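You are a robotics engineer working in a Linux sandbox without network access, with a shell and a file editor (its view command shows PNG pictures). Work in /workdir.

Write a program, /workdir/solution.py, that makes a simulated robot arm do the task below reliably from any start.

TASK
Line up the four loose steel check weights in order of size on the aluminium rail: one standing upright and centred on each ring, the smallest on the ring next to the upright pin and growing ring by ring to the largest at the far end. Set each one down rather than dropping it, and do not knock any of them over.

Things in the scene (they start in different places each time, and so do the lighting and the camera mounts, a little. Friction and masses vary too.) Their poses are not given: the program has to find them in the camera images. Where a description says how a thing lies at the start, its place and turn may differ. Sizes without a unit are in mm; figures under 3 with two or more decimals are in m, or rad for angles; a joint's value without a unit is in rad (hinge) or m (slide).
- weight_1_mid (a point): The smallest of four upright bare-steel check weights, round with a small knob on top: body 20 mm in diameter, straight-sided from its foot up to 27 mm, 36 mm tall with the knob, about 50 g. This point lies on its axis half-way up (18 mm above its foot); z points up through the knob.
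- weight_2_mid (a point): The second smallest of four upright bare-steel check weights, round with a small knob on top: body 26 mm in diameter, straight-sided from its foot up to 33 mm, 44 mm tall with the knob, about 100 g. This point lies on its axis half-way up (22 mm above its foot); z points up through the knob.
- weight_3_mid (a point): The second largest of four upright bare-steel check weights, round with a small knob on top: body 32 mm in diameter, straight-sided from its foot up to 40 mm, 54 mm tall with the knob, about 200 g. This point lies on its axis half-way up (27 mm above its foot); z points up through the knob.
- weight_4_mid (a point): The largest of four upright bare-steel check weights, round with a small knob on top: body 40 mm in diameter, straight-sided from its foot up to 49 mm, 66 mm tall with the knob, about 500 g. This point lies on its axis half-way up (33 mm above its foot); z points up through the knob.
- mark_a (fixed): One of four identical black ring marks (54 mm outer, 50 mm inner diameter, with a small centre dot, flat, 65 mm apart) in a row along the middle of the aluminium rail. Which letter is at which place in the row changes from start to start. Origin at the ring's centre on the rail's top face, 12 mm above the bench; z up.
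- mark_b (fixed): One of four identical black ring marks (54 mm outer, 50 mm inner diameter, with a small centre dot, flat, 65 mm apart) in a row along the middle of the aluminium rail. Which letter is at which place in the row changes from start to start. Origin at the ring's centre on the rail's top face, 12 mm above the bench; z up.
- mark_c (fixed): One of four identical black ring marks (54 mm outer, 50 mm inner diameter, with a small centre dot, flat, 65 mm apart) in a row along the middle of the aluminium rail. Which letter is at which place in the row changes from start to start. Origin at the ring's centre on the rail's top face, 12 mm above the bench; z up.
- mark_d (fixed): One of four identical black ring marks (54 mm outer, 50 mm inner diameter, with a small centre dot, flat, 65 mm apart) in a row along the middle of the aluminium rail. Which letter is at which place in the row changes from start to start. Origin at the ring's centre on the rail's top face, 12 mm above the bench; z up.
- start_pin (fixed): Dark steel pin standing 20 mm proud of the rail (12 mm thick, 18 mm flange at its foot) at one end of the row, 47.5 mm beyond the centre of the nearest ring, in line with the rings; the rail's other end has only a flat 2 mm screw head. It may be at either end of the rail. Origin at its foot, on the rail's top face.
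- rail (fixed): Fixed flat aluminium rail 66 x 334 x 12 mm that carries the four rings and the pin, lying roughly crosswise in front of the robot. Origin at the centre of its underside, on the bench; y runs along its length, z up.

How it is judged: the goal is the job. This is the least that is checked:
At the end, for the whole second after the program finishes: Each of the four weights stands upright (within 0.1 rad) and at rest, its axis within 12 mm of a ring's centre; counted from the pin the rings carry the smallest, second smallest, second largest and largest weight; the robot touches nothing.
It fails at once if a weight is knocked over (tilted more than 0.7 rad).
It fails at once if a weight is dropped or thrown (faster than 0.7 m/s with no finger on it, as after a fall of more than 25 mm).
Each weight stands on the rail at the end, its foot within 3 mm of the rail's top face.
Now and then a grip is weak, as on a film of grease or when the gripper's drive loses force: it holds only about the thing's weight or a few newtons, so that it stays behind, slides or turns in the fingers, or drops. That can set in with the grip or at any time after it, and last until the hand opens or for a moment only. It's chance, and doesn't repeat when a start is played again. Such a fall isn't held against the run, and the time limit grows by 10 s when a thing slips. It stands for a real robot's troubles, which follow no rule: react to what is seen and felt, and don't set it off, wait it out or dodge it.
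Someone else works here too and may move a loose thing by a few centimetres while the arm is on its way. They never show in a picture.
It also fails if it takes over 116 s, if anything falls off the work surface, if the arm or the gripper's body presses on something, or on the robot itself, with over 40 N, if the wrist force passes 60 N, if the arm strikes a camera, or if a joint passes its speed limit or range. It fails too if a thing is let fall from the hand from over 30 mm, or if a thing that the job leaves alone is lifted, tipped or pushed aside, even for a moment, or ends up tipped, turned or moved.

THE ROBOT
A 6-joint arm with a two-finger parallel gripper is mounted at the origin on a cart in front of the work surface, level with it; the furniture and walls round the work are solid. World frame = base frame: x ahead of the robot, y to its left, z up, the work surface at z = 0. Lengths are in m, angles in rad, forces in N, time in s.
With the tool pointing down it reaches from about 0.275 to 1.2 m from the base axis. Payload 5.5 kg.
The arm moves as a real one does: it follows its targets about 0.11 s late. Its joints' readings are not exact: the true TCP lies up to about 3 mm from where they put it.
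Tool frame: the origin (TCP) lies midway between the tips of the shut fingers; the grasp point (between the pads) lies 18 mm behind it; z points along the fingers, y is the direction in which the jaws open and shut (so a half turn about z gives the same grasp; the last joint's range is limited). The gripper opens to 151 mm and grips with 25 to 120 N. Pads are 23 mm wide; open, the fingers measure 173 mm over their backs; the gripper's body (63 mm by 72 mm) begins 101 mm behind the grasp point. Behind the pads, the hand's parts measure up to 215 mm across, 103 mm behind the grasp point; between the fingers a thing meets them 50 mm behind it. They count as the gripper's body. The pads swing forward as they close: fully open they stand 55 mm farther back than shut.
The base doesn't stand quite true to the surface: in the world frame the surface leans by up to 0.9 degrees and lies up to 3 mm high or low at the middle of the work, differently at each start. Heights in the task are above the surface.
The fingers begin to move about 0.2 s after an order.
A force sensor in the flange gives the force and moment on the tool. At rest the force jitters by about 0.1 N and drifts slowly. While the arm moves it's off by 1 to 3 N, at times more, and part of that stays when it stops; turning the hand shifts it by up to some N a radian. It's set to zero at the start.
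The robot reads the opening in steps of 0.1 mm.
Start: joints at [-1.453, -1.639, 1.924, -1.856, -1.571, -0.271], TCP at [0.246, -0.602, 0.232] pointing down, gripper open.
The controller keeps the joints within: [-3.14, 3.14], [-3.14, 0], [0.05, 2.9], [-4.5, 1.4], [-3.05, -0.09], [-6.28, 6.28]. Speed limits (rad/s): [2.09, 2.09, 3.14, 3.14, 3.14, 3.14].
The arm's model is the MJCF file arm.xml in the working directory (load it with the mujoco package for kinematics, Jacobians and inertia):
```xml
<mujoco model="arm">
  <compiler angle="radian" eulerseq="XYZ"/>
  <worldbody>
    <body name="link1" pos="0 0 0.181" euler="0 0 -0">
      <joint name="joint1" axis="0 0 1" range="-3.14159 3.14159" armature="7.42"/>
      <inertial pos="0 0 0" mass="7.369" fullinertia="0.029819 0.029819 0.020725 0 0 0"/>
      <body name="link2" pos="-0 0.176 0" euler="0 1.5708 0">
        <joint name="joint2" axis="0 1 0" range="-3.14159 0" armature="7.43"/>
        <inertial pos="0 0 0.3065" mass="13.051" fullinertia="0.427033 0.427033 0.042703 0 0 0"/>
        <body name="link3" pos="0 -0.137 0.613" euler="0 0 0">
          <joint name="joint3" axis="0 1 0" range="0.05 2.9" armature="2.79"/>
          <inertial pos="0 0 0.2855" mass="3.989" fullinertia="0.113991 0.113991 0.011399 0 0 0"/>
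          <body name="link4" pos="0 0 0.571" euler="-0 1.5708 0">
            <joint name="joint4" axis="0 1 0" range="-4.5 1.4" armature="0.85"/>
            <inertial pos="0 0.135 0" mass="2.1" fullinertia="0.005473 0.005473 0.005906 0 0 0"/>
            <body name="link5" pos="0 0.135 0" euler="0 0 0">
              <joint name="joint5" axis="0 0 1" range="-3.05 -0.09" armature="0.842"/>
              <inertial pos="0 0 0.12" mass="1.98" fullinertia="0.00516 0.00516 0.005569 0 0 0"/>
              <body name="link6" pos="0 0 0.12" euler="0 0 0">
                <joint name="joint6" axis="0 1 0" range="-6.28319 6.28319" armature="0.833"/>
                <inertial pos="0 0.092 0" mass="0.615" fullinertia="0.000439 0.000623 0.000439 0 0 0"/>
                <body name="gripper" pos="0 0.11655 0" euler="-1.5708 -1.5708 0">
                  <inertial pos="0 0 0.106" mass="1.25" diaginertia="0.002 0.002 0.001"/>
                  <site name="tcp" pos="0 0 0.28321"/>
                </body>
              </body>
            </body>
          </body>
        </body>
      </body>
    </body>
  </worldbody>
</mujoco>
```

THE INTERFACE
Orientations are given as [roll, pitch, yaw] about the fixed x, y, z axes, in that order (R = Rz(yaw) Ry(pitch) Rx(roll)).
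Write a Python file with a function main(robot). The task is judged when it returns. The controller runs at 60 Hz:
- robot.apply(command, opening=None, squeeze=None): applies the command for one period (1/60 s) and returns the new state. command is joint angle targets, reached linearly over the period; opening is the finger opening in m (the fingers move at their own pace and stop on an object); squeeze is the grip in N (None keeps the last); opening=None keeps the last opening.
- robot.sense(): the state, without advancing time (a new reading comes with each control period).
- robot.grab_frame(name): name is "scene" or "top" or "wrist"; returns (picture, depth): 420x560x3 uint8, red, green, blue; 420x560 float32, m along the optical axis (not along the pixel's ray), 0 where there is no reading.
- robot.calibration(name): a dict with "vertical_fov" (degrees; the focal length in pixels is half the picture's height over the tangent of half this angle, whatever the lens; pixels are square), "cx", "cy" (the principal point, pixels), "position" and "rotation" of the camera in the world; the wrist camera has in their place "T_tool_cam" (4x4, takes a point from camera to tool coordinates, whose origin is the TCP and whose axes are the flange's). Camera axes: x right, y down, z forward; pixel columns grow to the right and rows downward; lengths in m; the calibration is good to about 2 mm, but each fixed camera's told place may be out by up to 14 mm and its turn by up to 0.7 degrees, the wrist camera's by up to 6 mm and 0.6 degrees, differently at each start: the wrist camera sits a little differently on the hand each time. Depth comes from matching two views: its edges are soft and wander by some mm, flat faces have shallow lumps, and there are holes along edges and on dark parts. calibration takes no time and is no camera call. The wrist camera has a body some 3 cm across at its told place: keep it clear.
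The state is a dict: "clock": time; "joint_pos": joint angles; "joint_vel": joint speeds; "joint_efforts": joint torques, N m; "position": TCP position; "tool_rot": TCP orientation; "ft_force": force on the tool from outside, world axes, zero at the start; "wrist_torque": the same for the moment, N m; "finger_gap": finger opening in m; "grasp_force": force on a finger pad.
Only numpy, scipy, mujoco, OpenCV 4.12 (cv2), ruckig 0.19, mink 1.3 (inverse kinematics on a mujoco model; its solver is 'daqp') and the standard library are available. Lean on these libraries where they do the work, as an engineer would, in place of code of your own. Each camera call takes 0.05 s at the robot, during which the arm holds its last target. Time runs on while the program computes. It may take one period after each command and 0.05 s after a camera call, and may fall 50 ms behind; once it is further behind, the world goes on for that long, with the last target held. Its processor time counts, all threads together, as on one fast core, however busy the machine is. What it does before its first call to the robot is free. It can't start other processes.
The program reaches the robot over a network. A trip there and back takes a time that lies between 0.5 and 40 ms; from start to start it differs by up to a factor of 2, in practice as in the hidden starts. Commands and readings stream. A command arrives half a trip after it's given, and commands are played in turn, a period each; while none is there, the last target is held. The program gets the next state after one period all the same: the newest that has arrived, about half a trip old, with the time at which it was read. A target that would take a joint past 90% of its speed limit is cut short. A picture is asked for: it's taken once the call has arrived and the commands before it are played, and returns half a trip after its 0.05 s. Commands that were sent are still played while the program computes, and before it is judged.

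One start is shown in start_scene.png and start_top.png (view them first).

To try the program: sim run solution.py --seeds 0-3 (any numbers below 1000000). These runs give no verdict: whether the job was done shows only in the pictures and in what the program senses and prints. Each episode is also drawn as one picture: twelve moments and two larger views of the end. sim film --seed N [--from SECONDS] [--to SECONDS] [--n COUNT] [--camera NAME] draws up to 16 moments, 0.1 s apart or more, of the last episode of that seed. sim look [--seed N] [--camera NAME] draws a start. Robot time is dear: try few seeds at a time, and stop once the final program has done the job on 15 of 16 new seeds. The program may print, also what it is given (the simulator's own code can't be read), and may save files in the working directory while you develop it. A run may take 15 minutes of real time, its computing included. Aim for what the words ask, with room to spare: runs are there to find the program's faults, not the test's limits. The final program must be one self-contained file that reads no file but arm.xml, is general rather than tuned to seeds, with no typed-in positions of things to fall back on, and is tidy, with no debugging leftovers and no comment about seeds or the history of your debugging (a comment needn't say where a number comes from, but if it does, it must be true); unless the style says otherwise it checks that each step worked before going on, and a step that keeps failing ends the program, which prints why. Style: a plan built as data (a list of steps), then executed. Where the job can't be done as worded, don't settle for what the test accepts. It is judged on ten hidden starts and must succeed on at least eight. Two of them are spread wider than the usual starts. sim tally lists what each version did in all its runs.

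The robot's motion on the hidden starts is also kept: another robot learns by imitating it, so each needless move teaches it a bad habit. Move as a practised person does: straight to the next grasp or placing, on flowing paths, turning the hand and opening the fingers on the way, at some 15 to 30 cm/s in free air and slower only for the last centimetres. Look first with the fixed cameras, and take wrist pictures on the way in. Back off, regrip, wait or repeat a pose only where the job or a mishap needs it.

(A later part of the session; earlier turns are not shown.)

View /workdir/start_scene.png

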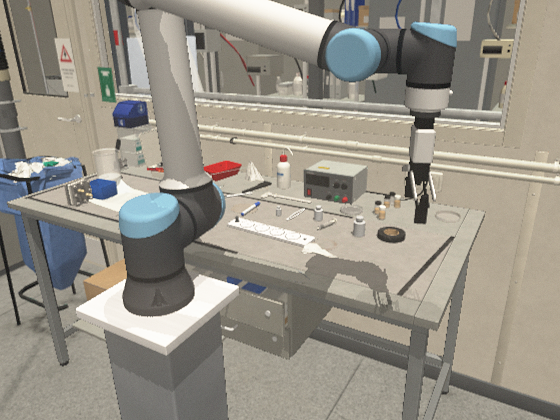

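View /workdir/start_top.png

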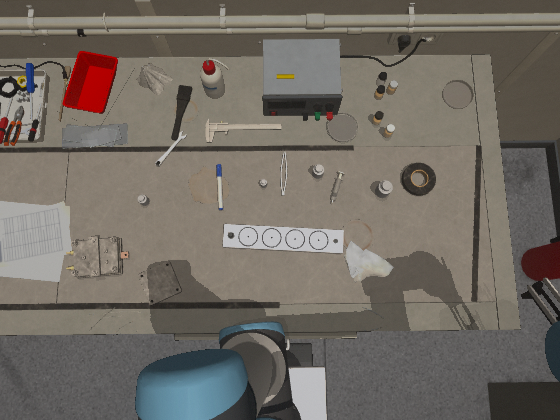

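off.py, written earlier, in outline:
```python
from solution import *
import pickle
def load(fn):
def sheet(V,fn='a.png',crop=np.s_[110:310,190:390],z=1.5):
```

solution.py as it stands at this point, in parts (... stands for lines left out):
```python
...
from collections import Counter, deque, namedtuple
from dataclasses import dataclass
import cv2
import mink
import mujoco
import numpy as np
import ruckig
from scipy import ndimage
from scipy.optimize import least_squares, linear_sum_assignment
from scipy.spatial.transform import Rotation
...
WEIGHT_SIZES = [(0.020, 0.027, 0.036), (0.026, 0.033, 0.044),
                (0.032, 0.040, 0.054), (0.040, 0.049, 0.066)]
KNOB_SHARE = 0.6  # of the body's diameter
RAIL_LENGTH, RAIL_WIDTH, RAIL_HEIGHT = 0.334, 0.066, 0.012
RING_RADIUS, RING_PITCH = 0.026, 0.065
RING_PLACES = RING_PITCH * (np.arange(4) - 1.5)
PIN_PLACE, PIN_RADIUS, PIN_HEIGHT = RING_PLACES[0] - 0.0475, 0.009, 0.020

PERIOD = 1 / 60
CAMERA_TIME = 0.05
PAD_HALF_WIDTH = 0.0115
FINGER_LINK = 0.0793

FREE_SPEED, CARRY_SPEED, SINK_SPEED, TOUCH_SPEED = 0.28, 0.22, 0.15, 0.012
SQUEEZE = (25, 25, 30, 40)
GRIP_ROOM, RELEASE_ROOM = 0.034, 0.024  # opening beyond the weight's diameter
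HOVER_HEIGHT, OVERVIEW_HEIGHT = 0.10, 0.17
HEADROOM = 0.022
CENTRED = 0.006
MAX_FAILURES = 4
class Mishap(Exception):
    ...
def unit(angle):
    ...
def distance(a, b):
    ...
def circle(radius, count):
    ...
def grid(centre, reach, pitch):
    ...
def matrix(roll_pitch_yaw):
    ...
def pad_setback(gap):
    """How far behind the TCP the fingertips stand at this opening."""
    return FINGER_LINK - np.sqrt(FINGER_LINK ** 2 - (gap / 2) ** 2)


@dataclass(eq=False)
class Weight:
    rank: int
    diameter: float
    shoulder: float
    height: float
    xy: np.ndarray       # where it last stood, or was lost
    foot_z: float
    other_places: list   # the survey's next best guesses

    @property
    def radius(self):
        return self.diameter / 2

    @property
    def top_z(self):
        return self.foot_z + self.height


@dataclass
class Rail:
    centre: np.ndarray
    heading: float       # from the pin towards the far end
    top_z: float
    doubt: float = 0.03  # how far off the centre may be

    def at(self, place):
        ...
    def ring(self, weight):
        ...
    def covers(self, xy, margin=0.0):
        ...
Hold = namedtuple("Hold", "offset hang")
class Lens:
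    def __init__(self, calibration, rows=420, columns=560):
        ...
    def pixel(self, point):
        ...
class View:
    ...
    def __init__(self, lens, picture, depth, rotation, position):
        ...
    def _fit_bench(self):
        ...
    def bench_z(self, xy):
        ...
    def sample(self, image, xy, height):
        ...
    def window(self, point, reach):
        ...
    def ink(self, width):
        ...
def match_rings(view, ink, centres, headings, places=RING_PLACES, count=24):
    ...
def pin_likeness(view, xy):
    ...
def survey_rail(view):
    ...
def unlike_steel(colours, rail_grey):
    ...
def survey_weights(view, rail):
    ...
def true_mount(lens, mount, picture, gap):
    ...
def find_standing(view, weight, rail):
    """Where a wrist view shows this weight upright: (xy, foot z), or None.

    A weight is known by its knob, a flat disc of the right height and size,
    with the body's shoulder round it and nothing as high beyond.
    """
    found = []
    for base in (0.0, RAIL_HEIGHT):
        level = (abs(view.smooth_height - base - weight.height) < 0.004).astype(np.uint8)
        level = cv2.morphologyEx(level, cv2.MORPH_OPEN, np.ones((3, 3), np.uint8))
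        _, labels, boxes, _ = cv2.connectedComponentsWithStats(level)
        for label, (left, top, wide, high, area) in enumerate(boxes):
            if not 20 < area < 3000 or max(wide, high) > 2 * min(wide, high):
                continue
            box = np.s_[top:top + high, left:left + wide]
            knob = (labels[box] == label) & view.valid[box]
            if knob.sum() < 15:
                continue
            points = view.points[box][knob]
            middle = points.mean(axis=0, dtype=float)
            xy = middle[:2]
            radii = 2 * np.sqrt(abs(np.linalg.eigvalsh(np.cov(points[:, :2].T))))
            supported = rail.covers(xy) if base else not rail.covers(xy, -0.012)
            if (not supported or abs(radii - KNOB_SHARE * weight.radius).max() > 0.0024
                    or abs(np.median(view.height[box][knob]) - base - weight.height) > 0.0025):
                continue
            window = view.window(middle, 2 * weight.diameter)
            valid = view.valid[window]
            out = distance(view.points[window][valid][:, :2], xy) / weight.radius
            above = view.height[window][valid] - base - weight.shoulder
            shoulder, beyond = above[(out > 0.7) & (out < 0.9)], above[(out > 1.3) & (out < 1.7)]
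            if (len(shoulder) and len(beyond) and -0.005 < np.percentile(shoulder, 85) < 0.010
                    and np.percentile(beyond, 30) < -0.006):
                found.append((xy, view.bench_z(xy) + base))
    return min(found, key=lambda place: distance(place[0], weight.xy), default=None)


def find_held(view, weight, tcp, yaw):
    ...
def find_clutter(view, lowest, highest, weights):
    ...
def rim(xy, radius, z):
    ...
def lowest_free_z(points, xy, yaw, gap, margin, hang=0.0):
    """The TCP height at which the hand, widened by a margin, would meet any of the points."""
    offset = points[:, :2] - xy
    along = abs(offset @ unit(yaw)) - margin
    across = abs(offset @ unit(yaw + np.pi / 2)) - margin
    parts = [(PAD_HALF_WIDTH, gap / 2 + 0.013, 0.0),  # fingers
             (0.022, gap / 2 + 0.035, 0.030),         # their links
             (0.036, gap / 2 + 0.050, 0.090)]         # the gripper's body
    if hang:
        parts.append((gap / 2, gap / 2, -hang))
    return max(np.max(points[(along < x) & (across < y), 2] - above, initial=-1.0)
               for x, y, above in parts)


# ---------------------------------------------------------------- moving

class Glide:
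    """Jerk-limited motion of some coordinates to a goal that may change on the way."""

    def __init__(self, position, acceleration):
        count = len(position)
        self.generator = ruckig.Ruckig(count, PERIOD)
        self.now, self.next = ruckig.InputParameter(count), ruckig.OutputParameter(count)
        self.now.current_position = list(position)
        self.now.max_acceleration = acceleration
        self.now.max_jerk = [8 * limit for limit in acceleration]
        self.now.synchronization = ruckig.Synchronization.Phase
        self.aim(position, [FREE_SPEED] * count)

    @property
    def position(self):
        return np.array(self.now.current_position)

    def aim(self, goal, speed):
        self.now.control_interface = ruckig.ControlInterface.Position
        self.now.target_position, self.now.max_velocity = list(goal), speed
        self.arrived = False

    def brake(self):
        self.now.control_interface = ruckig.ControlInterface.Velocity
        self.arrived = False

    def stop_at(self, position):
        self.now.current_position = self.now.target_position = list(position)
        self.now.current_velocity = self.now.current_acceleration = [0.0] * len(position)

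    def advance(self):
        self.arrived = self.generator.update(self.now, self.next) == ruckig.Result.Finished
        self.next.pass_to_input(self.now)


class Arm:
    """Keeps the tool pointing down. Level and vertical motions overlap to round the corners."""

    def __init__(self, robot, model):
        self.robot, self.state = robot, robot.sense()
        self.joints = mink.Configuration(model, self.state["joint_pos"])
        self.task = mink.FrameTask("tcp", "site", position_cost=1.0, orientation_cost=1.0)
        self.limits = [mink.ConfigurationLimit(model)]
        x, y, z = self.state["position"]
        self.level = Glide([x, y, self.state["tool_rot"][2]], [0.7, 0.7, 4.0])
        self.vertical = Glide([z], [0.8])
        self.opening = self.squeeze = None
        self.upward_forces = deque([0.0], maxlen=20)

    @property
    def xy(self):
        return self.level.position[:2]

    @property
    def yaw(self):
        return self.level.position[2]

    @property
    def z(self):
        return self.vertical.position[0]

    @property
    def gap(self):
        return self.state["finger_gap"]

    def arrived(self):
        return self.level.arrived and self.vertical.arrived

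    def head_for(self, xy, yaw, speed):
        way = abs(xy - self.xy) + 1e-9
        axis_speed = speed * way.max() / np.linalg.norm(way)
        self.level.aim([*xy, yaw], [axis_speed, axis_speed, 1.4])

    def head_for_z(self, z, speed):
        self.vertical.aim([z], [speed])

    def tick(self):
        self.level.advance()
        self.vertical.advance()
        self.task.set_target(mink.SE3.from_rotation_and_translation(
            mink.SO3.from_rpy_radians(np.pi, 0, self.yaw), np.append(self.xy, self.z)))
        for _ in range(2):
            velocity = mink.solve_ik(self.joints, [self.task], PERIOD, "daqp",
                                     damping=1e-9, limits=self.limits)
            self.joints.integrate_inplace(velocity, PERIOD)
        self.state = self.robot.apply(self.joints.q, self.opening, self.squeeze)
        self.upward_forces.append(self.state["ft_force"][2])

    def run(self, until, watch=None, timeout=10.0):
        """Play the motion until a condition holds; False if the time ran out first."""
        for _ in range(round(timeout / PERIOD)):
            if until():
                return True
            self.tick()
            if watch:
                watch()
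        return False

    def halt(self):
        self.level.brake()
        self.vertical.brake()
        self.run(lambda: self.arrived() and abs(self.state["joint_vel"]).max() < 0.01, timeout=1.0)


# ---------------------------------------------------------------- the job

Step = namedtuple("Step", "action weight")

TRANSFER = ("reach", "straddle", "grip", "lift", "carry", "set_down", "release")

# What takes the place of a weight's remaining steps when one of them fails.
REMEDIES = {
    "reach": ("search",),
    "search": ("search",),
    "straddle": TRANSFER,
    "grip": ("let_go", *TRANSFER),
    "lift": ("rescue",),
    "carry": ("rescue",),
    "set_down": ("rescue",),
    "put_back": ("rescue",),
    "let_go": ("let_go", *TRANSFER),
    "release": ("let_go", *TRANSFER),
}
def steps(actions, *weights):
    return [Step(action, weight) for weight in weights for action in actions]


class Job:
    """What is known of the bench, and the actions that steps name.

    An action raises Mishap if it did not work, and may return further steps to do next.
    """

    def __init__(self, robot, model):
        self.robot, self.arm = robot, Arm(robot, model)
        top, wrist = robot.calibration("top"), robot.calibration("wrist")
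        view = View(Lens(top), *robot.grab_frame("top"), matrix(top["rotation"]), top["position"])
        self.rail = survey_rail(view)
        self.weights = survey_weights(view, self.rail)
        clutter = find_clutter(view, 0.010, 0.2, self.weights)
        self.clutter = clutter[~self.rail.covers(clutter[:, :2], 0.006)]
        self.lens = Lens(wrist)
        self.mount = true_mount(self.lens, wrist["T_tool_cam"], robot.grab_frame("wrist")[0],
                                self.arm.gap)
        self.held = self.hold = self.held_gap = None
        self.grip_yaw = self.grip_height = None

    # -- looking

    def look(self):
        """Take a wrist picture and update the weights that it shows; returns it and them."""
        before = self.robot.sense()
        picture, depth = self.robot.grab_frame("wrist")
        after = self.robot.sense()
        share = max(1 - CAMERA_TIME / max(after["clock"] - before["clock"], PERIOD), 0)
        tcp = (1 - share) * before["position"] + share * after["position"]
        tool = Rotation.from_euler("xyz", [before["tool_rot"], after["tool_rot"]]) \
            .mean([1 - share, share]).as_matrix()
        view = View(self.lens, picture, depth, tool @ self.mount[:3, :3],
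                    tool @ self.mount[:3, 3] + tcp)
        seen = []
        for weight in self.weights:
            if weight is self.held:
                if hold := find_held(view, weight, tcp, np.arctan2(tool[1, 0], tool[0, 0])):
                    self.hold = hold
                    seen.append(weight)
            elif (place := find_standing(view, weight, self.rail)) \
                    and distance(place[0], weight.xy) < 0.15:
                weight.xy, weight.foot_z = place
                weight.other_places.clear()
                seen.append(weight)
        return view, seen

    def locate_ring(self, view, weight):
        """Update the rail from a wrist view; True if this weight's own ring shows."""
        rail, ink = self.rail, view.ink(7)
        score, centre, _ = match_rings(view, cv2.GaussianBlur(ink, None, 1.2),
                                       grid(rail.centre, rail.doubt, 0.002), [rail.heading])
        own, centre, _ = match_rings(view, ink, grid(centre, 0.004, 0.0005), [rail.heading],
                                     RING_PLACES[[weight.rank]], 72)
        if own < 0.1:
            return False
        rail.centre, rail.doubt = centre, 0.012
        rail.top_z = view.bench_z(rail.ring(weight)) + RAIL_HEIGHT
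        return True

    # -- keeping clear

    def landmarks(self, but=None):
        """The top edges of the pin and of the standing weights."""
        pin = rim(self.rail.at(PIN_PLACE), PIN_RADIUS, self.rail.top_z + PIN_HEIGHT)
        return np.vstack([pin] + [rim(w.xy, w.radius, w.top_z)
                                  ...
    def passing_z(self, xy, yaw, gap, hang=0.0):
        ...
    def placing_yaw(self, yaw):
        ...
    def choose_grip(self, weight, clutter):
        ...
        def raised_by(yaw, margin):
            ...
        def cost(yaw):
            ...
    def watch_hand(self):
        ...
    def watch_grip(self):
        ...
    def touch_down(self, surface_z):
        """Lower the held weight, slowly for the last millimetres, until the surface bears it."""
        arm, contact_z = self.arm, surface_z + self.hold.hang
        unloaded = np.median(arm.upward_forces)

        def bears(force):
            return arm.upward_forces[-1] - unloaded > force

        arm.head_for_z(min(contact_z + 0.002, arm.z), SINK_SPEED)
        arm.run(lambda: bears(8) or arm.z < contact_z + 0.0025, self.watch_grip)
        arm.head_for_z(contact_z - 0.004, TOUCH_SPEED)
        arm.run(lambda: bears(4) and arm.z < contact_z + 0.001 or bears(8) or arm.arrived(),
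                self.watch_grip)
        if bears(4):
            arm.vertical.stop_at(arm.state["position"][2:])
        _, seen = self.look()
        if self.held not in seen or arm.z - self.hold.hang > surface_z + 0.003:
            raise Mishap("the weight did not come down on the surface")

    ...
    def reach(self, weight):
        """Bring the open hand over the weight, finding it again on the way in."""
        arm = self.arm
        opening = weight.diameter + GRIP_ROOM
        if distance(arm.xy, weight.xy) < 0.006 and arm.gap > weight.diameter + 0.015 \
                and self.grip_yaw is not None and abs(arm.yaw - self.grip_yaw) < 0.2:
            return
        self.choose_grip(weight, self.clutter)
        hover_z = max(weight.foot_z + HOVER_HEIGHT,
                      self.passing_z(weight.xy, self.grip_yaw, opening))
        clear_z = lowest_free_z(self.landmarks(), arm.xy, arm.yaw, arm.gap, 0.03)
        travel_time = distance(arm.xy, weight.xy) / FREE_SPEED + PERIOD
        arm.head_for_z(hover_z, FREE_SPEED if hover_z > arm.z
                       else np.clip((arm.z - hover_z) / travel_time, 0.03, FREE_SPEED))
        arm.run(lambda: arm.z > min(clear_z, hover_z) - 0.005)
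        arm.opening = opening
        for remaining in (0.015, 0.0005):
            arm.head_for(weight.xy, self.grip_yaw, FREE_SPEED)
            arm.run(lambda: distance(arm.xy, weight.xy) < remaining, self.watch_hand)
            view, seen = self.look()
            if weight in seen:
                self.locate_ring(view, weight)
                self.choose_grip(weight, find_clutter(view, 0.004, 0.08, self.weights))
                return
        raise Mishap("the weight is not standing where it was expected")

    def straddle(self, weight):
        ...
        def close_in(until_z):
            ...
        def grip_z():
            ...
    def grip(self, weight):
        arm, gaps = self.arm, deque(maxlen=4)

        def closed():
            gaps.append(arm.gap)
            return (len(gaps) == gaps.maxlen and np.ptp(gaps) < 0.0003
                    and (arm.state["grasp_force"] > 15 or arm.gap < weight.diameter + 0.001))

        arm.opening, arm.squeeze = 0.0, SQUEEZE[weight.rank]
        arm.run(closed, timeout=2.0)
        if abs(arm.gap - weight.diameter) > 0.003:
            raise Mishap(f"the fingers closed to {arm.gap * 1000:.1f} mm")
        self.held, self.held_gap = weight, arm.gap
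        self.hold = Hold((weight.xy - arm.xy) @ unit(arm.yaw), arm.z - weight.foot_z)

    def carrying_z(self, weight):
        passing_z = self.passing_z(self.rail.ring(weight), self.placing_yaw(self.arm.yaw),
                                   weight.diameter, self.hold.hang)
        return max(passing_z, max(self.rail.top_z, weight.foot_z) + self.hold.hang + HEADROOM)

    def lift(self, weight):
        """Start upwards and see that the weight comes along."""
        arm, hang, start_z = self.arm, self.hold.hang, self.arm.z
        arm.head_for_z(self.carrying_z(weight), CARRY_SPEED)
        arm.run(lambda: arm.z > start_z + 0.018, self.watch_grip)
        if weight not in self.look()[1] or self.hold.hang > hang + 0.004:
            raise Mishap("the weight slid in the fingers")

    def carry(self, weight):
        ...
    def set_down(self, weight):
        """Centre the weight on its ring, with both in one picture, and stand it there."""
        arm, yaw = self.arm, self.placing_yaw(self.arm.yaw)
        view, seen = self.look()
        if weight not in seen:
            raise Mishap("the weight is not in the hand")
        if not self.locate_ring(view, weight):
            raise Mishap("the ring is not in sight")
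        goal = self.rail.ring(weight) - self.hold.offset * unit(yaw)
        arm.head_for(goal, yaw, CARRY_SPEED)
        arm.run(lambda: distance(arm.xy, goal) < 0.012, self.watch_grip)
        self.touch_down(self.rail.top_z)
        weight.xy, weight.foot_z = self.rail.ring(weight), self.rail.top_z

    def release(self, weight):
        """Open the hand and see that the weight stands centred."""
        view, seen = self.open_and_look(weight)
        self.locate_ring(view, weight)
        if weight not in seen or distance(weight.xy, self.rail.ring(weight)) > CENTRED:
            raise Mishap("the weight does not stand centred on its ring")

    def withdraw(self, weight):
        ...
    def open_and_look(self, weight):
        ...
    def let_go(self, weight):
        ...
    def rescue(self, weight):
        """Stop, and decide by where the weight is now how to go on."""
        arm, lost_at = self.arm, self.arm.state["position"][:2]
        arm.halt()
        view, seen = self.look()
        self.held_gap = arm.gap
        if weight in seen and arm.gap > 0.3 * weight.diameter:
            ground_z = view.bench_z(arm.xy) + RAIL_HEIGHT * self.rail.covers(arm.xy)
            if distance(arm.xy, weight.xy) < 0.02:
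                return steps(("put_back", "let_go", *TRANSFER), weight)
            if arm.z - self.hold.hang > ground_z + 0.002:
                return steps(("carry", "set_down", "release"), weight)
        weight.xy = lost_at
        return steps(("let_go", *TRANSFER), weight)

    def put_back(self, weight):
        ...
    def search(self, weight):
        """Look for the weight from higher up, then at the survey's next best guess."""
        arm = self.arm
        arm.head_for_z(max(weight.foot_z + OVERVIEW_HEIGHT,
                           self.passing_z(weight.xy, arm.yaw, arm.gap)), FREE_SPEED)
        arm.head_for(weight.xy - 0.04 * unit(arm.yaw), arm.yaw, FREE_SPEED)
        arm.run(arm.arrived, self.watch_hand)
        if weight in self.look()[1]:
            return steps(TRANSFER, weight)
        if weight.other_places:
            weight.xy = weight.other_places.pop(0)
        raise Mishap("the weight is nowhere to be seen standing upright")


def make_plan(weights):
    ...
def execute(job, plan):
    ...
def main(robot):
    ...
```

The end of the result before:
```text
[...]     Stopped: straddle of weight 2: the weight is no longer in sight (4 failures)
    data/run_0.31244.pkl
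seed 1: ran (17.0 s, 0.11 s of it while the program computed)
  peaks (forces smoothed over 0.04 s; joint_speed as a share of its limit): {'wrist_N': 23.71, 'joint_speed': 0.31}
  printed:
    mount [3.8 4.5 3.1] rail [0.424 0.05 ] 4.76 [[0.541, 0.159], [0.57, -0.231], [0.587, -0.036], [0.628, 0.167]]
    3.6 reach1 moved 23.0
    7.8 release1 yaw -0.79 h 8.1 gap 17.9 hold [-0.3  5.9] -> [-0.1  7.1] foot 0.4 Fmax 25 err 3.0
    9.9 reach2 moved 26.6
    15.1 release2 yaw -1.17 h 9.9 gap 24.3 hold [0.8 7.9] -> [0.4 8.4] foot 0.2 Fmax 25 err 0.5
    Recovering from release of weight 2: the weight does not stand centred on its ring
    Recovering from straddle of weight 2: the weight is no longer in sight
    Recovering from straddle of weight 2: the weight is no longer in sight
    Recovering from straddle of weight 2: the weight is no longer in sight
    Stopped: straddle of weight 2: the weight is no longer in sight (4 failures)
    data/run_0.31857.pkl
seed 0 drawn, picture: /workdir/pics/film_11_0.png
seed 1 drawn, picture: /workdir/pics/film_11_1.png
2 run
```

```bash
cd /workdir; python -c "
from off import *
L,r,W,V=load(f'data/run_0.31857.pkl');sheet(V[:18])
for tag,s,l,z,o in L:
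  if tag in('set_down1','release1','grip1'): print(tag,s['clock'],'%.1f %.1f'%(z*1e3,s['position'][2]*1e3),s['ft_force'].round(1),round(s['finger_gap']*1e3,1),round(s['grasp_force'],1))
"
```

View /workdir/a.png

```text
grip1 4.8083 8.0 12.6 [ 2.   2.2 -1.3] 54.0 0.0
grip1 4.825 7.5 11.5 [ 1.8  2.4 -1.4] 54.0 0.0
grip1 4.8417 7.1 10.6 [ 2.1  1.9 -0.9] 54.0 0.0
grip1 4.8583 6.9 9.9 [ 2.   1.8 -0.7] 54.0 0.0
grip1 4.875 6.8 9.4 [1.9 1.7 0.3] 54.0 0.0
grip1 4.8917 6.7 9.0 [1.8 1.8 0.6] 54.0 0.0
grip1 4.9083 6.7 8.6 [1.5 1.6 0.4] 54.0 0.0
grip1 4.925 6.7 8.3 [1.5 1.7 0.1] 54.0 0.0
grip1 4.9417 6.7 7.9 [2.2 1.7 0.2] 54.0 0.0
grip1 4.9583 6.7 7.6 [ 1.4  1.2 -0.2] 54.0 0.0
grip1 4.975 6.7 7.4 [1.7 1.3 0. ] 54.0 0.0
grip1 4.9917 6.7 7.2 [1.5 1.1 0.1] 54.0 0.0
grip1 5.0083 6.7 7.0 [1.5 1.6 0. ] 54.0 0.0
grip1 5.025 6.7 6.9 [1.7 1.5 0.2] 54.0 0.0
grip1 5.0417 6.7 6.8 [1.7 1.8 0.5] 52.5 0.0
grip1 5.0583 6.7 6.8 [1.7 1.8 0.5] 50.3 0.0
grip1 5.075 6.7 6.7 [1.7 1.7 0.2] 47.7 0.0
grip1 5.0917 6.7 6.7 [1.6 1.6 0.4] 45.0 0.0
grip1 5.1083 6.7 6.7 [1.9 1.6 0.5] 42.3 0.0
grip1 5.125 6.7 6.7 [1.9 1.7 0.6] 39.6 0.0
grip1 5.1417 6.7 6.7 [1.9 1.7 0.6] 37.1 0.0
grip1 5.1583 6.7 6.7 [1.9 1.7 0.4] 34.4 0.0
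grip1 5.175 6.7 6.7 [1.7 1.8 0.5] 31.7 0.0
grip1 5.1917 6.7 6.7 [1.7 1.8 0.7] 29.0 0.0
grip1 5.2083 6.7 6.7 [1.9 1.7 0.6] 26.4 0.0
grip1 5.225 6.7 6.7 [1.8 1.8 0.6] 23.7 0.0
grip1 5.2417 6.7 6.7 [1.5 1.9 0.6] 21.0 0.0
grip1 5.2583 6.7 6.7 [-0.2  2.8 13.8] 18.5 16.5
grip1 5.275 6.7 6.9 [3.3 1.9 6.8] 18.1 24.5
grip1 5.2917 6.7 7.0 [1.2 2.  3.4] 17.9 24.8
grip1 5.3083 6.7 7.0 [1.4 2.3 3.7] 17.9 24.8
grip1 5.325 6.7 7.0 [1.6 2.1 4.2] 17.9 24.8
set_down1 6.5667 42.4 42.4 [-2.5  1.  -0.3] 17.9 24.8
set_down1 6.5833 42.4 42.3 [-3.   0.3 -0. ] 17.9 24.8
set_down1 6.6 42.3 42.3 [-2.   0.5 -1.1] 17.9 24.8
set_down1 6.6167 42.1 42.3 [-1.6  0.8 -0.8] 17.9 24.8
set_down1 6.6333 41.8 42.3 [ 1.2  0.8 -0.7] 17.9 24.8
set_down1 6.65 41.3 42.4 [ 1.7  0.9 -0.4] 17.9 24.8
set_down1 6.6667 40.7 42.4 [1.4 0.5 0.6] 17.9 24.8
set_down1 6.6833 39.9 42.4 [ 0.8  0.  -0.2] 17.9 24.8
set_down1 6.7 38.9 42.4 [-0.  -0.7  0.4] 17.9 24.8
set_down1 6.7167 37.7 42.3 [ 0.2 -0.5 -0. ] 17.9 24.8
set_down1 6.7333 36.5 42.1 [ 0.1 -0.4  0.4] 17.9 24.8
set_down1 6.75 35.1 41.8 [0.3 0.3 0.4] 17.9 24.8
set_down1 6.7667 33.7 41.4 [-0.1  0.   1. ] 17.9 24.8
set_down1 6.7833 32.3 40.9 [-0.6  0.9  0.4] 17.9 24.8
set_down1 6.8 30.8 40.3 [-0.1  1.  -0.3] 17.9 24.8
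set_down1 6.8167 29.4 39.5 [-0.2  1.2 -0.3] 17.9 24.8
set_down1 6.8333 28.0 38.6 [-0.6  1.2 -0.2] 17.9 24.8
set_down1 6.85 26.8 37.6 [-0.5  1.2 -0.2] 17.9 24.8
set_down1 6.8667 25.6 36.4 [ 0.3  1.2 -0. ] 17.9 24.8
set_down1 6.8833 24.6 35.1 [-0.   0.8 -0.1] 17.9 24.8
set_down1 6.9 23.8 33.8 [-0.   0.4 -0.6] 17.9 24.8
set_down1 6.9167 23.2 32.5 [-0.5  0.8 -0.5] 17.9 24.8
set_down1 6.9333 22.7 31.2 [-0.   0.8 -0.3] 17.9 24.8
set_down1 6.95 22.4 29.9 [-0.4  1.   0.1] 17.9 24.8
set_down1 6.9667 22.2 28.6 [ 0.5  0.8 -0. ] 17.9 24.8
set_down1 6.9833 22.2 27.4 [ 0.7  0.4 -0.8] 17.9 24.8
set_down1 7.0 22.2 26.4 [ 1.   0.3 -0.8] 17.9 24.8
set_down1 7.0167 22.2 25.4 [ 0.9 -0.1 -1.1] 17.9 24.8
set_down1 7.0333 22.3 24.6 [ 0.8  0.1 -1.6] 17.9 24.8
set_down1 7.05 22.4 23.9 [ 1.1 -0.1 -1.9] 17.9 24.8
set_down1 7.0667 22.4 23.4 [ 0.6 -0.5 -1.3] 17.9 24.8
set_down1 7.0833 22.3 23.0 [ 0.2 -0.1 -0.9] 17.9 24.8
set_down1 7.1 22.2 22.8 [-0.1 -0.  -0.9] 17.9 24.8
set_down1 7.1167 22.0 22.6 [-0.4  0.3 -0.6] 17.9 24.8
set_down1 7.1333 21.8 22.4 [-0.2  0.2 -0.2] 17.9 24.8
set_down1 7.15 21.6 22.4 [-0.   0.1 -0.3] 17.9 24.8
set_down1 7.1667 21.4 22.3 [-0.1  0.1 -0.4] 17.9 24.8
set_down1 7.1833 21.2 22.3 [-0.4 -0.  -0.4] 17.9 24.8
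set_down1 7.2 21.0 22.2 [-0.2 -0.1 -0.1] 17.9 24.8
set_down1 7.2167 20.8 22.1 [0.  0.3 0.1] 17.9 24.8
set_down1 7.2333 20.6 22.0 [ 0.  -0.2 -0.1] 17.9 24.8
set_down1 7.25 20.4 21.9 [-0.4  0.  -0.2] 17.9 24.8
set_down1 7.2667 20.2 21.7 [-0.1 -0.2 -0.1] 17.9 24.8
set_down1 7.2833 20.0 21.6 [-0.  -0.1 -0.2] 17.9 24.8
set_down1 7.3 19.8 21.4 [-0.3 -0.1 -0.5] 17.9 24.8
set_down1 7.3167 19.6 21.2 [-0.3 -0.1  0.3] 17.9 24.8
set_down1 7.3333 19.4 21.0 [-0.3  0.2  0.1] 17.9 24.8
set_down1 7.35 19.2 20.8 [-0.4 -0.2  0. ] 17.9 24.8
set_down1 7.3667 19.0 20.6 [-0.3 -0.1  0.4] 17.9 24.8
set_down1 7.3833 18.8 20.4 [-1.6  0.6  7.1] 17.9 25.8
release1 7.4833 20.4 20.1 [-4.7  0.9 24.1] 17.9 27.7
release1 7.5 20.4 20.1 [-4.8  1.1 24.9] 17.9 27.8
release1 7.5167 20.4 20.1 [-5.1  0.9 25.3] 17.9 27.8
release1 7.5333 20.4 20.1 [-4.9  0.9 24.8] 17.9 27.8
release1 7.55 20.4 20.2 [-3.8  0.9 21.2] 17.9 27.5
release1 7.5667 20.4 20.3 [-0.9  0.6 11.1] 17.9 26.1
release1 7.5833 20.4 20.4 [0.7 0.2 4.3] 17.9 25.3
release1 7.6 20.4 20.5 [0.3 0.6 1.9] 17.9 25.1
release1 7.6167 20.4 20.5 [-0.2  0.8  1.1] 17.9 25.0
release1 7.6333 20.4 20.5 [0.5 0.6 1. ] 17.9 25.0
release1 7.65 20.4 20.5 [0.5 0.1 0.9] 17.9 25.0
release1 7.6667 20.4 20.5 [0.5 0.  0.7] 17.9 25.0
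release1 7.6833 20.4 20.5 [0.7 0.  0.9] 17.9 25.0
release1 7.7 20.4 20.5 [0.8 0.2 0.8] 17.9 25.0
release1 7.7167 20.4 20.5 [0.6 0.4 0.2] 19.5 6.1
release1 7.7333 20.4 20.5 [0.4 0.5 0.4] 21.7 0.0
release1 7.75 20.4 20.5 [ 0.6 -0.   0.6] 24.3 0.0
release1 7.7667 20.4 20.5 [0.6 0.4 0.6] 27.0 0.0
release1 7.7833 20.4 20.5 [0.6 0.1 0.4] 29.6 0.0
release1 7.8 20.4 20.5 [0.5 0.3 0.8] 32.2 0.0
release1 7.8167 20.4 20.4 [0.6 0.3 0.8] 34.9 0.0
release1 7.8333 20.4 20.4 [0.6 0.3 0.5] 37.6 0.0
```

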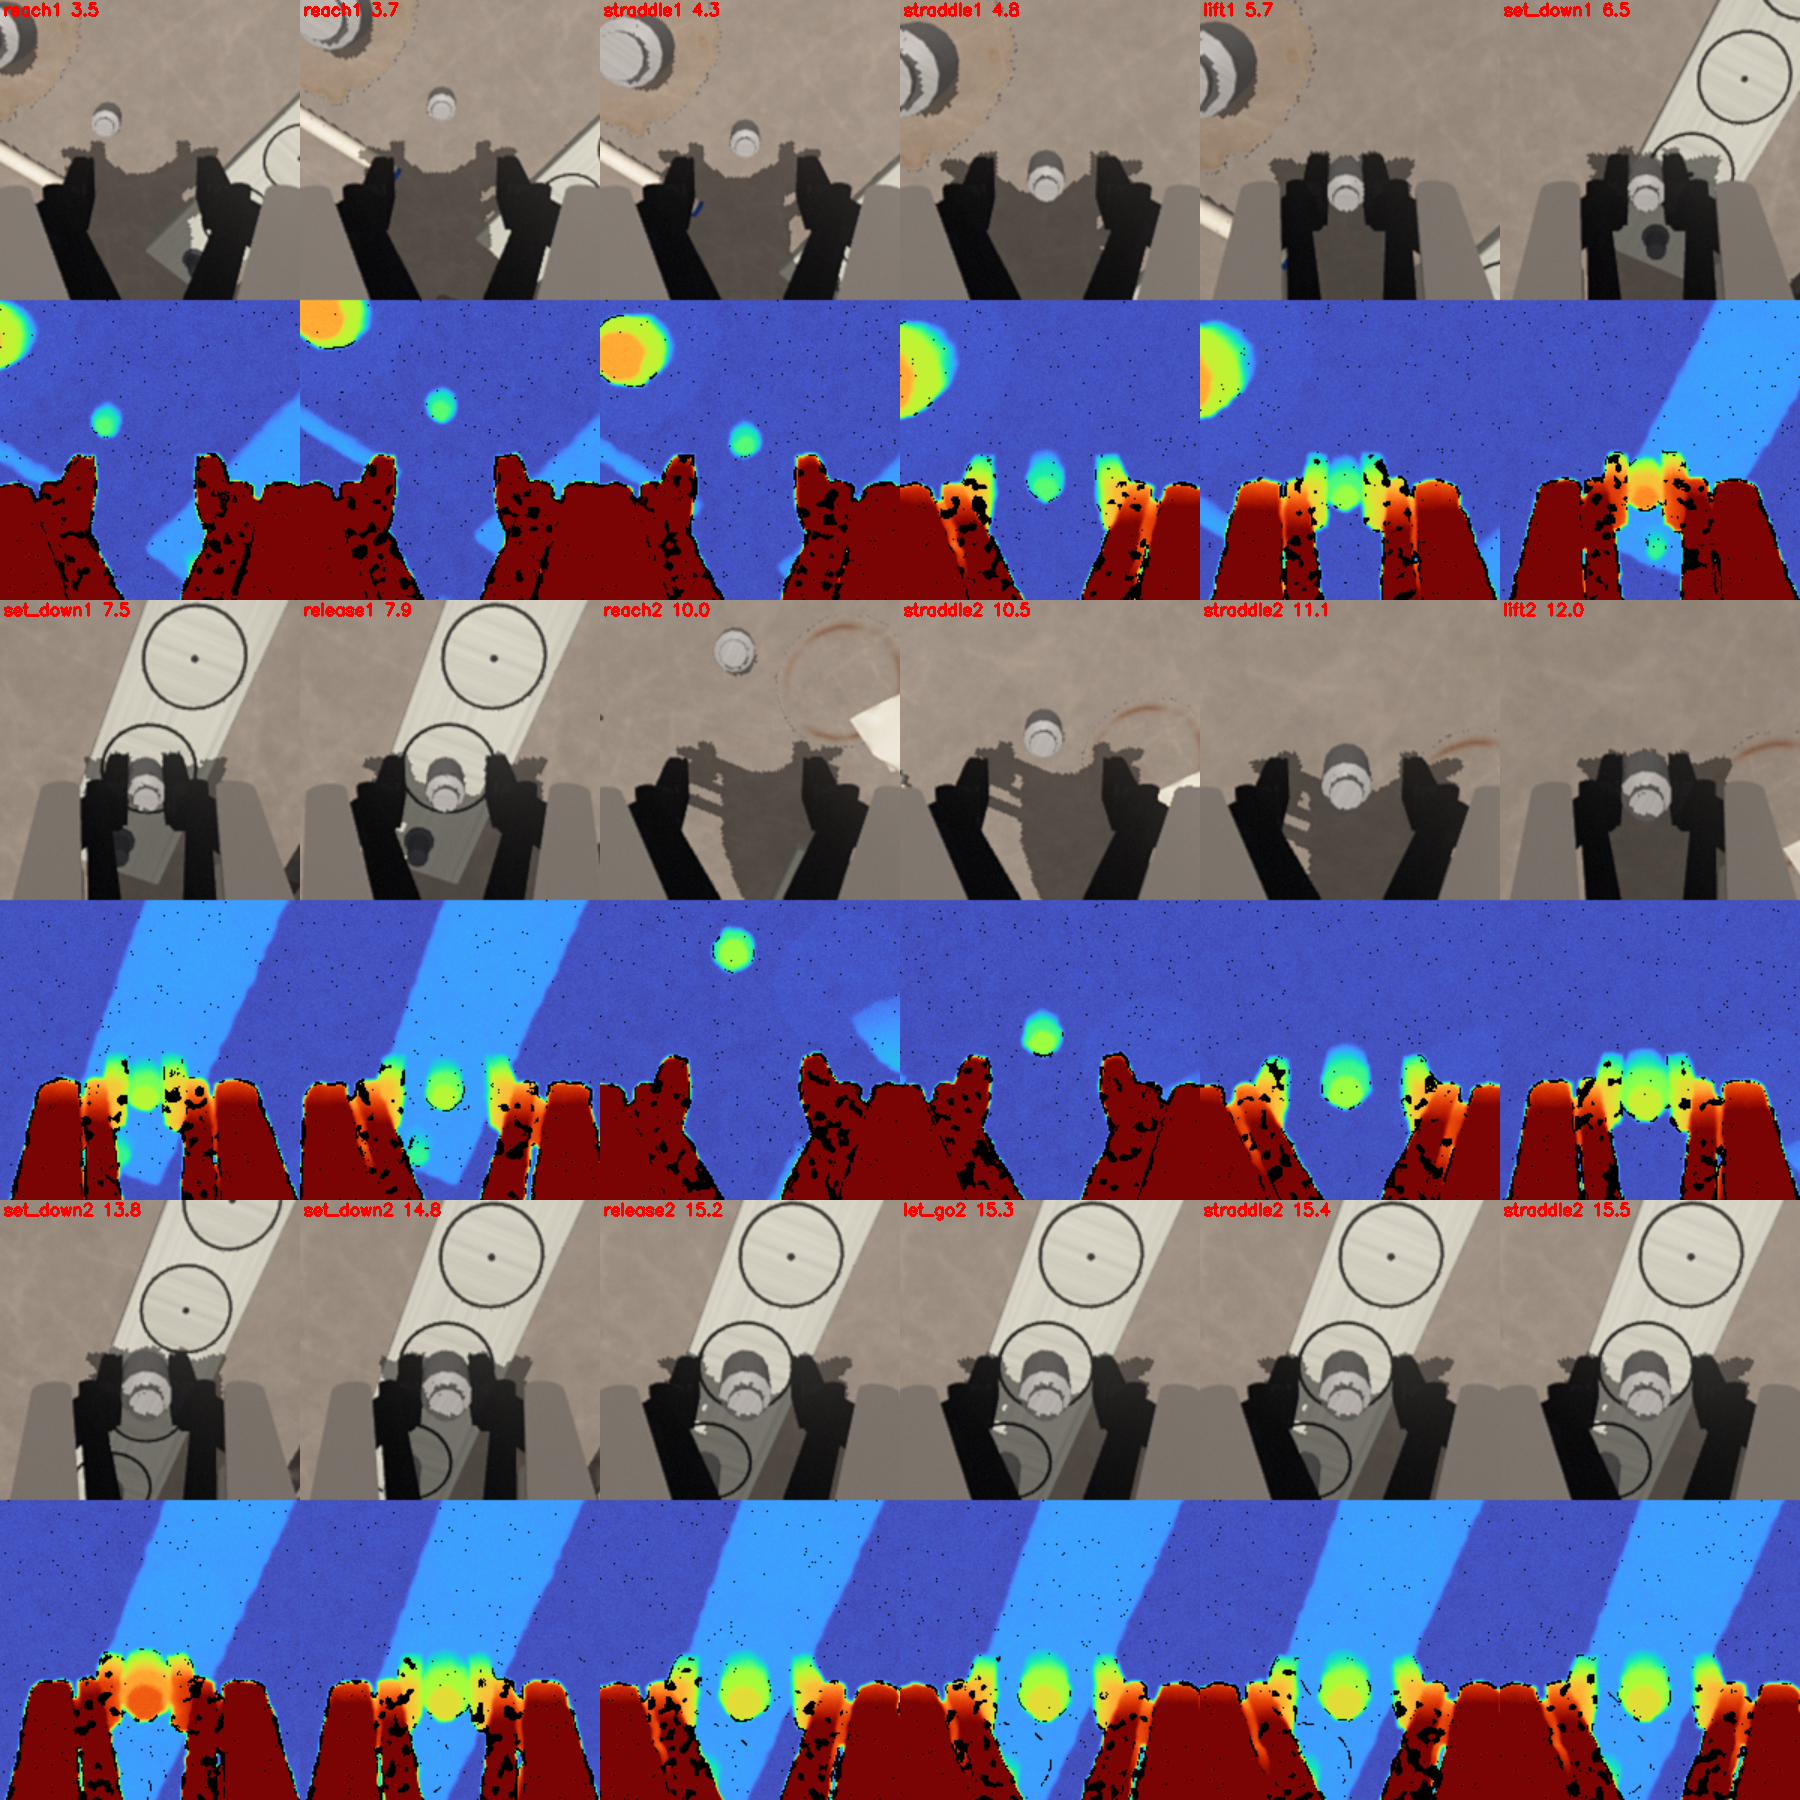

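```bash
cd /workdir; cat > ed.py <<'E'
s=open('solution.py').read()
def rep(a,b):
    global s
    assert s.count(a)==1,a
    s=s.replace(a,b)
def between(a,b,new):
    global s
    i=s.index(a);j=s.index(b,i);s=s[:i]+new+s[j:]
def save():
    open('solution.py','w').write(s);open('dbg.py','w').write(s+open('dbg_tail.py').read())
E
python - <<'E'
from ed import *
rep("np.percentile(beyond, 30) < -0.006","np.percentile(beyond, 5) < -0.004")
rep("0.28, 0.22, 0.15, 0.012","0.28, 0.22, 0.15, 0.006")
rep("""    other_places: list   # the survey's next best guesses
""","""    other_places: list   # the survey's next best guesses
    seen_close: bool = False
""")
rep("""    doubt: float = 0.03  # how far off the centre may be
""","""    seen_close: bool = False
""")
rep("""                weight.other_places.clear()
""","""                weight.seen_close = True
""")
rep("if weight.other_places:","if weight.other_places and not weight.seen_close:")
between("    def locate_ring(","    # -- keeping clear",'''    def locate_rail(self, view, weight, least_ink=0.1):
        """Update the rail from the rings round this weight's own; False if too little shows."""
        rail, ink = self.rail, view.ink(7)
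        places = RING_PLACES[max(weight.rank - 1, 0):weight.rank + 2]
        centres = grid(rail.centre, 0.012 if rail.seen_close else 0.032, 0.002)
        _, centre, _ = match_rings(view, cv2.GaussianBlur(ink, None, 1.2), centres, [rail.heading])
        score, centre, _ = match_rings(view, ink, grid(centre, 0.004, 0.0005), [rail.heading],
                                       places, 72)
        if score * len(places) < least_ink:
            return False
        # What only the top camera has seen shares that camera's error.
        shift = centre - rail.centre
        self.clutter[:, :2] += shift
        for other in self.weights:
            if not other.seen_close:
                other.xy = other.xy + shift
        rail.centre, rail.seen_close = centre, True
        rail.top_z = view.bench_z(rail.ring(weight)) + RAIL_HEIGHT
        return True

''')
rep("""                self.locate_ring(view, weight)
                self.choose""","""                self.locate_rail(view, weight, least_ink=0.4)
                self.choose""")
between("    def aim(self, goal","    def stop_at",'''    def aim(self, goal, speed, end_velocity=0.0):
        self.now.control_interface = ruckig.ControlInterface.Position
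        self.now.target_position, self.now.max_velocity = list(goal), speed
        self.now.target_velocity = [end_velocity] * len(goal)
        self.arrived = False

    def brake(self):
        self.aim(self.position, self.now.max_velocity)
        self.now.control_interface = ruckig.ControlInterface.Velocity

''')
rep("""        self.now.current_position = self.now.target_position = list(position)
""","""        self.aim(position, self.now.max_velocity)
        self.now.current_position = list(position)
""")
rep("""z, speed):
        self.vertical.aim([z], [speed])""","""z, speed, end_velocity=0.0):
        self.vertical.aim([z], [speed], end_velocity)""")
between("        arm.head_for_z(min(contact_z","        arm.head_for_z(contact_z - 0.004","""        if arm.z > contact_z + 0.002:
            arm.head_for_z(contact_z + 0.0015, SINK_SPEED, end_velocity=-TOUCH_SPEED)
            arm.run(lambda: bears(8) or arm.vertical.arrived, self.watch_grip)
""")
rep("if abs(arm.gap - weight.diameter) > 0.003:","if not -0.004 < arm.gap - weight.diameter < 0.002:")
between("    def lift(self","    def release(",'''    def set_off(self, weight):
        """Rise, and bend towards the ring as soon as nothing near is in the way."""
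        arm, z = self.arm, self.carrying_z(weight)
        near_z = lowest_free_z(self.landmarks(but=weight), arm.xy, arm.yaw, weight.diameter,
                               0.06, self.hold.hang)
        free_z = min(max(near_z, self.rail.top_z + self.hold.hang + 0.004), z - HEADROOM + 0.004)
        arm.head_for_z(z, CARRY_SPEED)
        arm.run(lambda: arm.z > free_z, self.watch_grip)
        arm.head_for(self.rail.ring(weight), self.placing_yaw(arm.yaw), CARRY_SPEED)

    def lift(self, weight):
        """Set off and see that the weight comes along."""
        arm, hang, start_z = self.arm, self.hold.hang, self.arm.z
        self.set_off(weight)
        arm.run(lambda: arm.state["position"][2] > start_z + 0.009, self.watch_grip)
        if weight not in self.look()[1] or self.hold.hang > hang + 0.005:
            raise Mishap("the weight slid in the fingers")

    def carry(self, weight):
        """Take the weight to its ring, sinking as the things on the way are passed."""
        arm, ring = self.arm, self.rail.ring(weight)
        while not arm.run(lambda: distance(arm.xy, ring) < 0.008, self.watch_grip, timeout=0.1):
            arm.head_for_z(self.carrying_z(weight), CARRY_SPEED)

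    def set_down(self, weight):
        """Centre the weight on its ring, with both in one picture, and stand it there."""
        arm, yaw = self.arm, self.placing_yaw(self.arm.yaw)
        view, seen = self.look()
        if weight not in seen:
            raise Mishap("the weight is not in the hand")
        if not (self.locate_rail(view, weight) or self.rail.seen_close):
            raise Mishap("the ring is not in sight")
        goal = self.rail.ring(weight) - self.hold.offset * unit(yaw)
        arm.head_for(goal, yaw, CARRY_SPEED)
        arm.run(lambda: distance(arm.xy, goal) < 0.012, self.watch_grip)
        self.touch_down(self.rail.top_z)
        weight.xy, weight.foot_z = self.rail.ring(weight), self.rail.top_z

''')
rep('''                return steps(("carry", "set_down", "release"), weight)''','''                self.set_off(weight)
                return steps(("carry", "set_down", "release"), weight)''')
rep('''    "put_back": ("rescue",),
''','''    "put_back": ("rescue",),
    "rescue": ("rescue",),
''')
import ed; ed.s=ed.s.replace("locate_ring","locate_rail")
save()
E
python -c "
from off import *
L,r,W,V=load(f'data/run_0.31857.pkl');v=V[0][1];print(stats(v,W[0]),find_standing(v,W[0],r))"
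sim run dbg.py --seeds 0-2
```

```text
(np.int64(101), array([-0.5, -0.2]), 'top -0.4 sh 228.3') None
seed 0: ran (24.62 s, 0.18 s of it while the program computed)
  peaks (forces smoothed over 0.04 s; joint_speed as a share of its limit): {'wrist_N': 11.8, 'joint_speed': 0.24}
  printed:
    mount [ 4.4 -1.2  4.1] rail [ 0.482 -0.023] -1.77 [[0.697, -0.1], [0.668, 0.068], [0.658, 0.228], [0.584, -0.317]]
    7.4 release1 yaw -1.31 h 8.1 gap 17.9 hold [0.7 6.6] -> [0.4 7.6] foot 0.3 Fmax 12 err 0.7
    13.3 release2 yaw -1.42 h 9.9 gap 24.4 hold [-0.2  8. ] -> [0.5 8.7] foot 0.3 Fmax 13 err 1.0
    20.1 release3 yaw -1.42 h 12.0 gap 30.4 hold [-0.2  9.3] -> [-0.   9.9] foot 0.4 Fmax 12 err 1.2
    Recovering from straddle of weight 4: the weight is no longer in sight
    Recovering from straddle of weight 4: the weight is no longer in sight
    Recovering from straddle of weight 4: the weight is no longer in sight
    Stopped: straddle of weight 4: the weight is no longer in sight (4 failures)
    data/run_0.31244.pkl
seed 1: ran (26.52 s, 0.15 s of it while the program computed)
  peaks (forces smoothed over 0.04 s; joint_speed as a share of its limit): {'wrist_N': 12.96, 'joint_speed': 0.31}
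  printed:
    mount [3.8 4.5 3.1] rail [0.424 0.05 ] 4.76 [[0.541, 0.159], [0.57, -0.231], [0.587, -0.036], [0.628, 0.167]]
    3.7 reach1 moved 23.4
    7.9 release1 yaw -0.79 h 8.1 gap 17.9 hold [0.2 5.9] -> [0.1 7.3] foot 0.2 Fmax 14 err 3.1
    15.0 release2 yaw -1.17 h 9.9 gap 24.3 hold [0.9 7.9] -> [0.2 8.3] foot 0.1 Fmax 14 err 1.1
    20.5 release3 yaw -1.17 h 12.0 gap 30.4 hold [0.4 9.2] -> [ 0.5 10.6] foot 0.3 Fmax 12 err 0.9
    Recovering from reach of weight 4: the weight is not standing where it was expected
    23.2 search4 gap 74.1 [0.0005 0.0106]
    Recovering from straddle of weight 4: the weight is no longer in sight
    Recovering from straddle of weight 4: the weight is no longer in sight
    Recovering from straddle of weight 4: the weight is no longer in sight
    Stopped: straddle of weight 4: the weight is no longer in sight (4 failures)
    data/run_0.31857.pkl
seed 2: ran (27.83 s, 0.16 s of it while the program computed)
  peaks (forces smoothed over 0.04 s; joint_speed as a share of its limit): {'wrist_N': 12.51, 'joint_speed': 0.44}; upsets: ['weight_1 was moved 19 mm at 3.5 s']
  printed:
    mount [ 5.8 -0.9  1.8] rail [ 0.505 -0.004] 4.21 [[0.681, 0.261], [0.694, 0.023], [0.682, -0.035], [0.561, -0.198]]
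    8.7 release1 yaw -1.70 h 8.1 gap 17.9 hold [0.  7.5] -> [0.  7.5] foot 0.2 Fmax 13 err 1.4
    14.6 release2 yaw -1.72 h 9.9 gap 24.4 hold [-0.   7.7] -> [-0.7  8.3] foot 0.1 Fmax 12 err 1.0
    21.5 release3 yaw -2.70 h 12.0 gap 30.4 hold [0.1 9. ] -> [-0.3  9.6] foot 0.0 Fmax 4 err 0.5
    Recovering from reach of weight 4: the weight is not standing where it was expected
    24.0 search4 gap 74.1 [-0.0003  0.0096]
    Recovering from straddle of weight 4: the weight is no longer in sight
    Recovering from straddle of weight 4: the weight is no longer in sight
    Recovering from straddle of weight 4: the weight is no longer in sight
    Stopped: straddle of weight 4: the weight is no longer in sight (4 failures)
    data/run_0.29164.pkl
seed 0 drawn, picture: /workdir/pics/film_14_0.png
seed 1 drawn, picture: /workdir/pics/film_14_1.png
seed 2 drawn, picture: /workdir/pics/film_14_2.png
3 run
```

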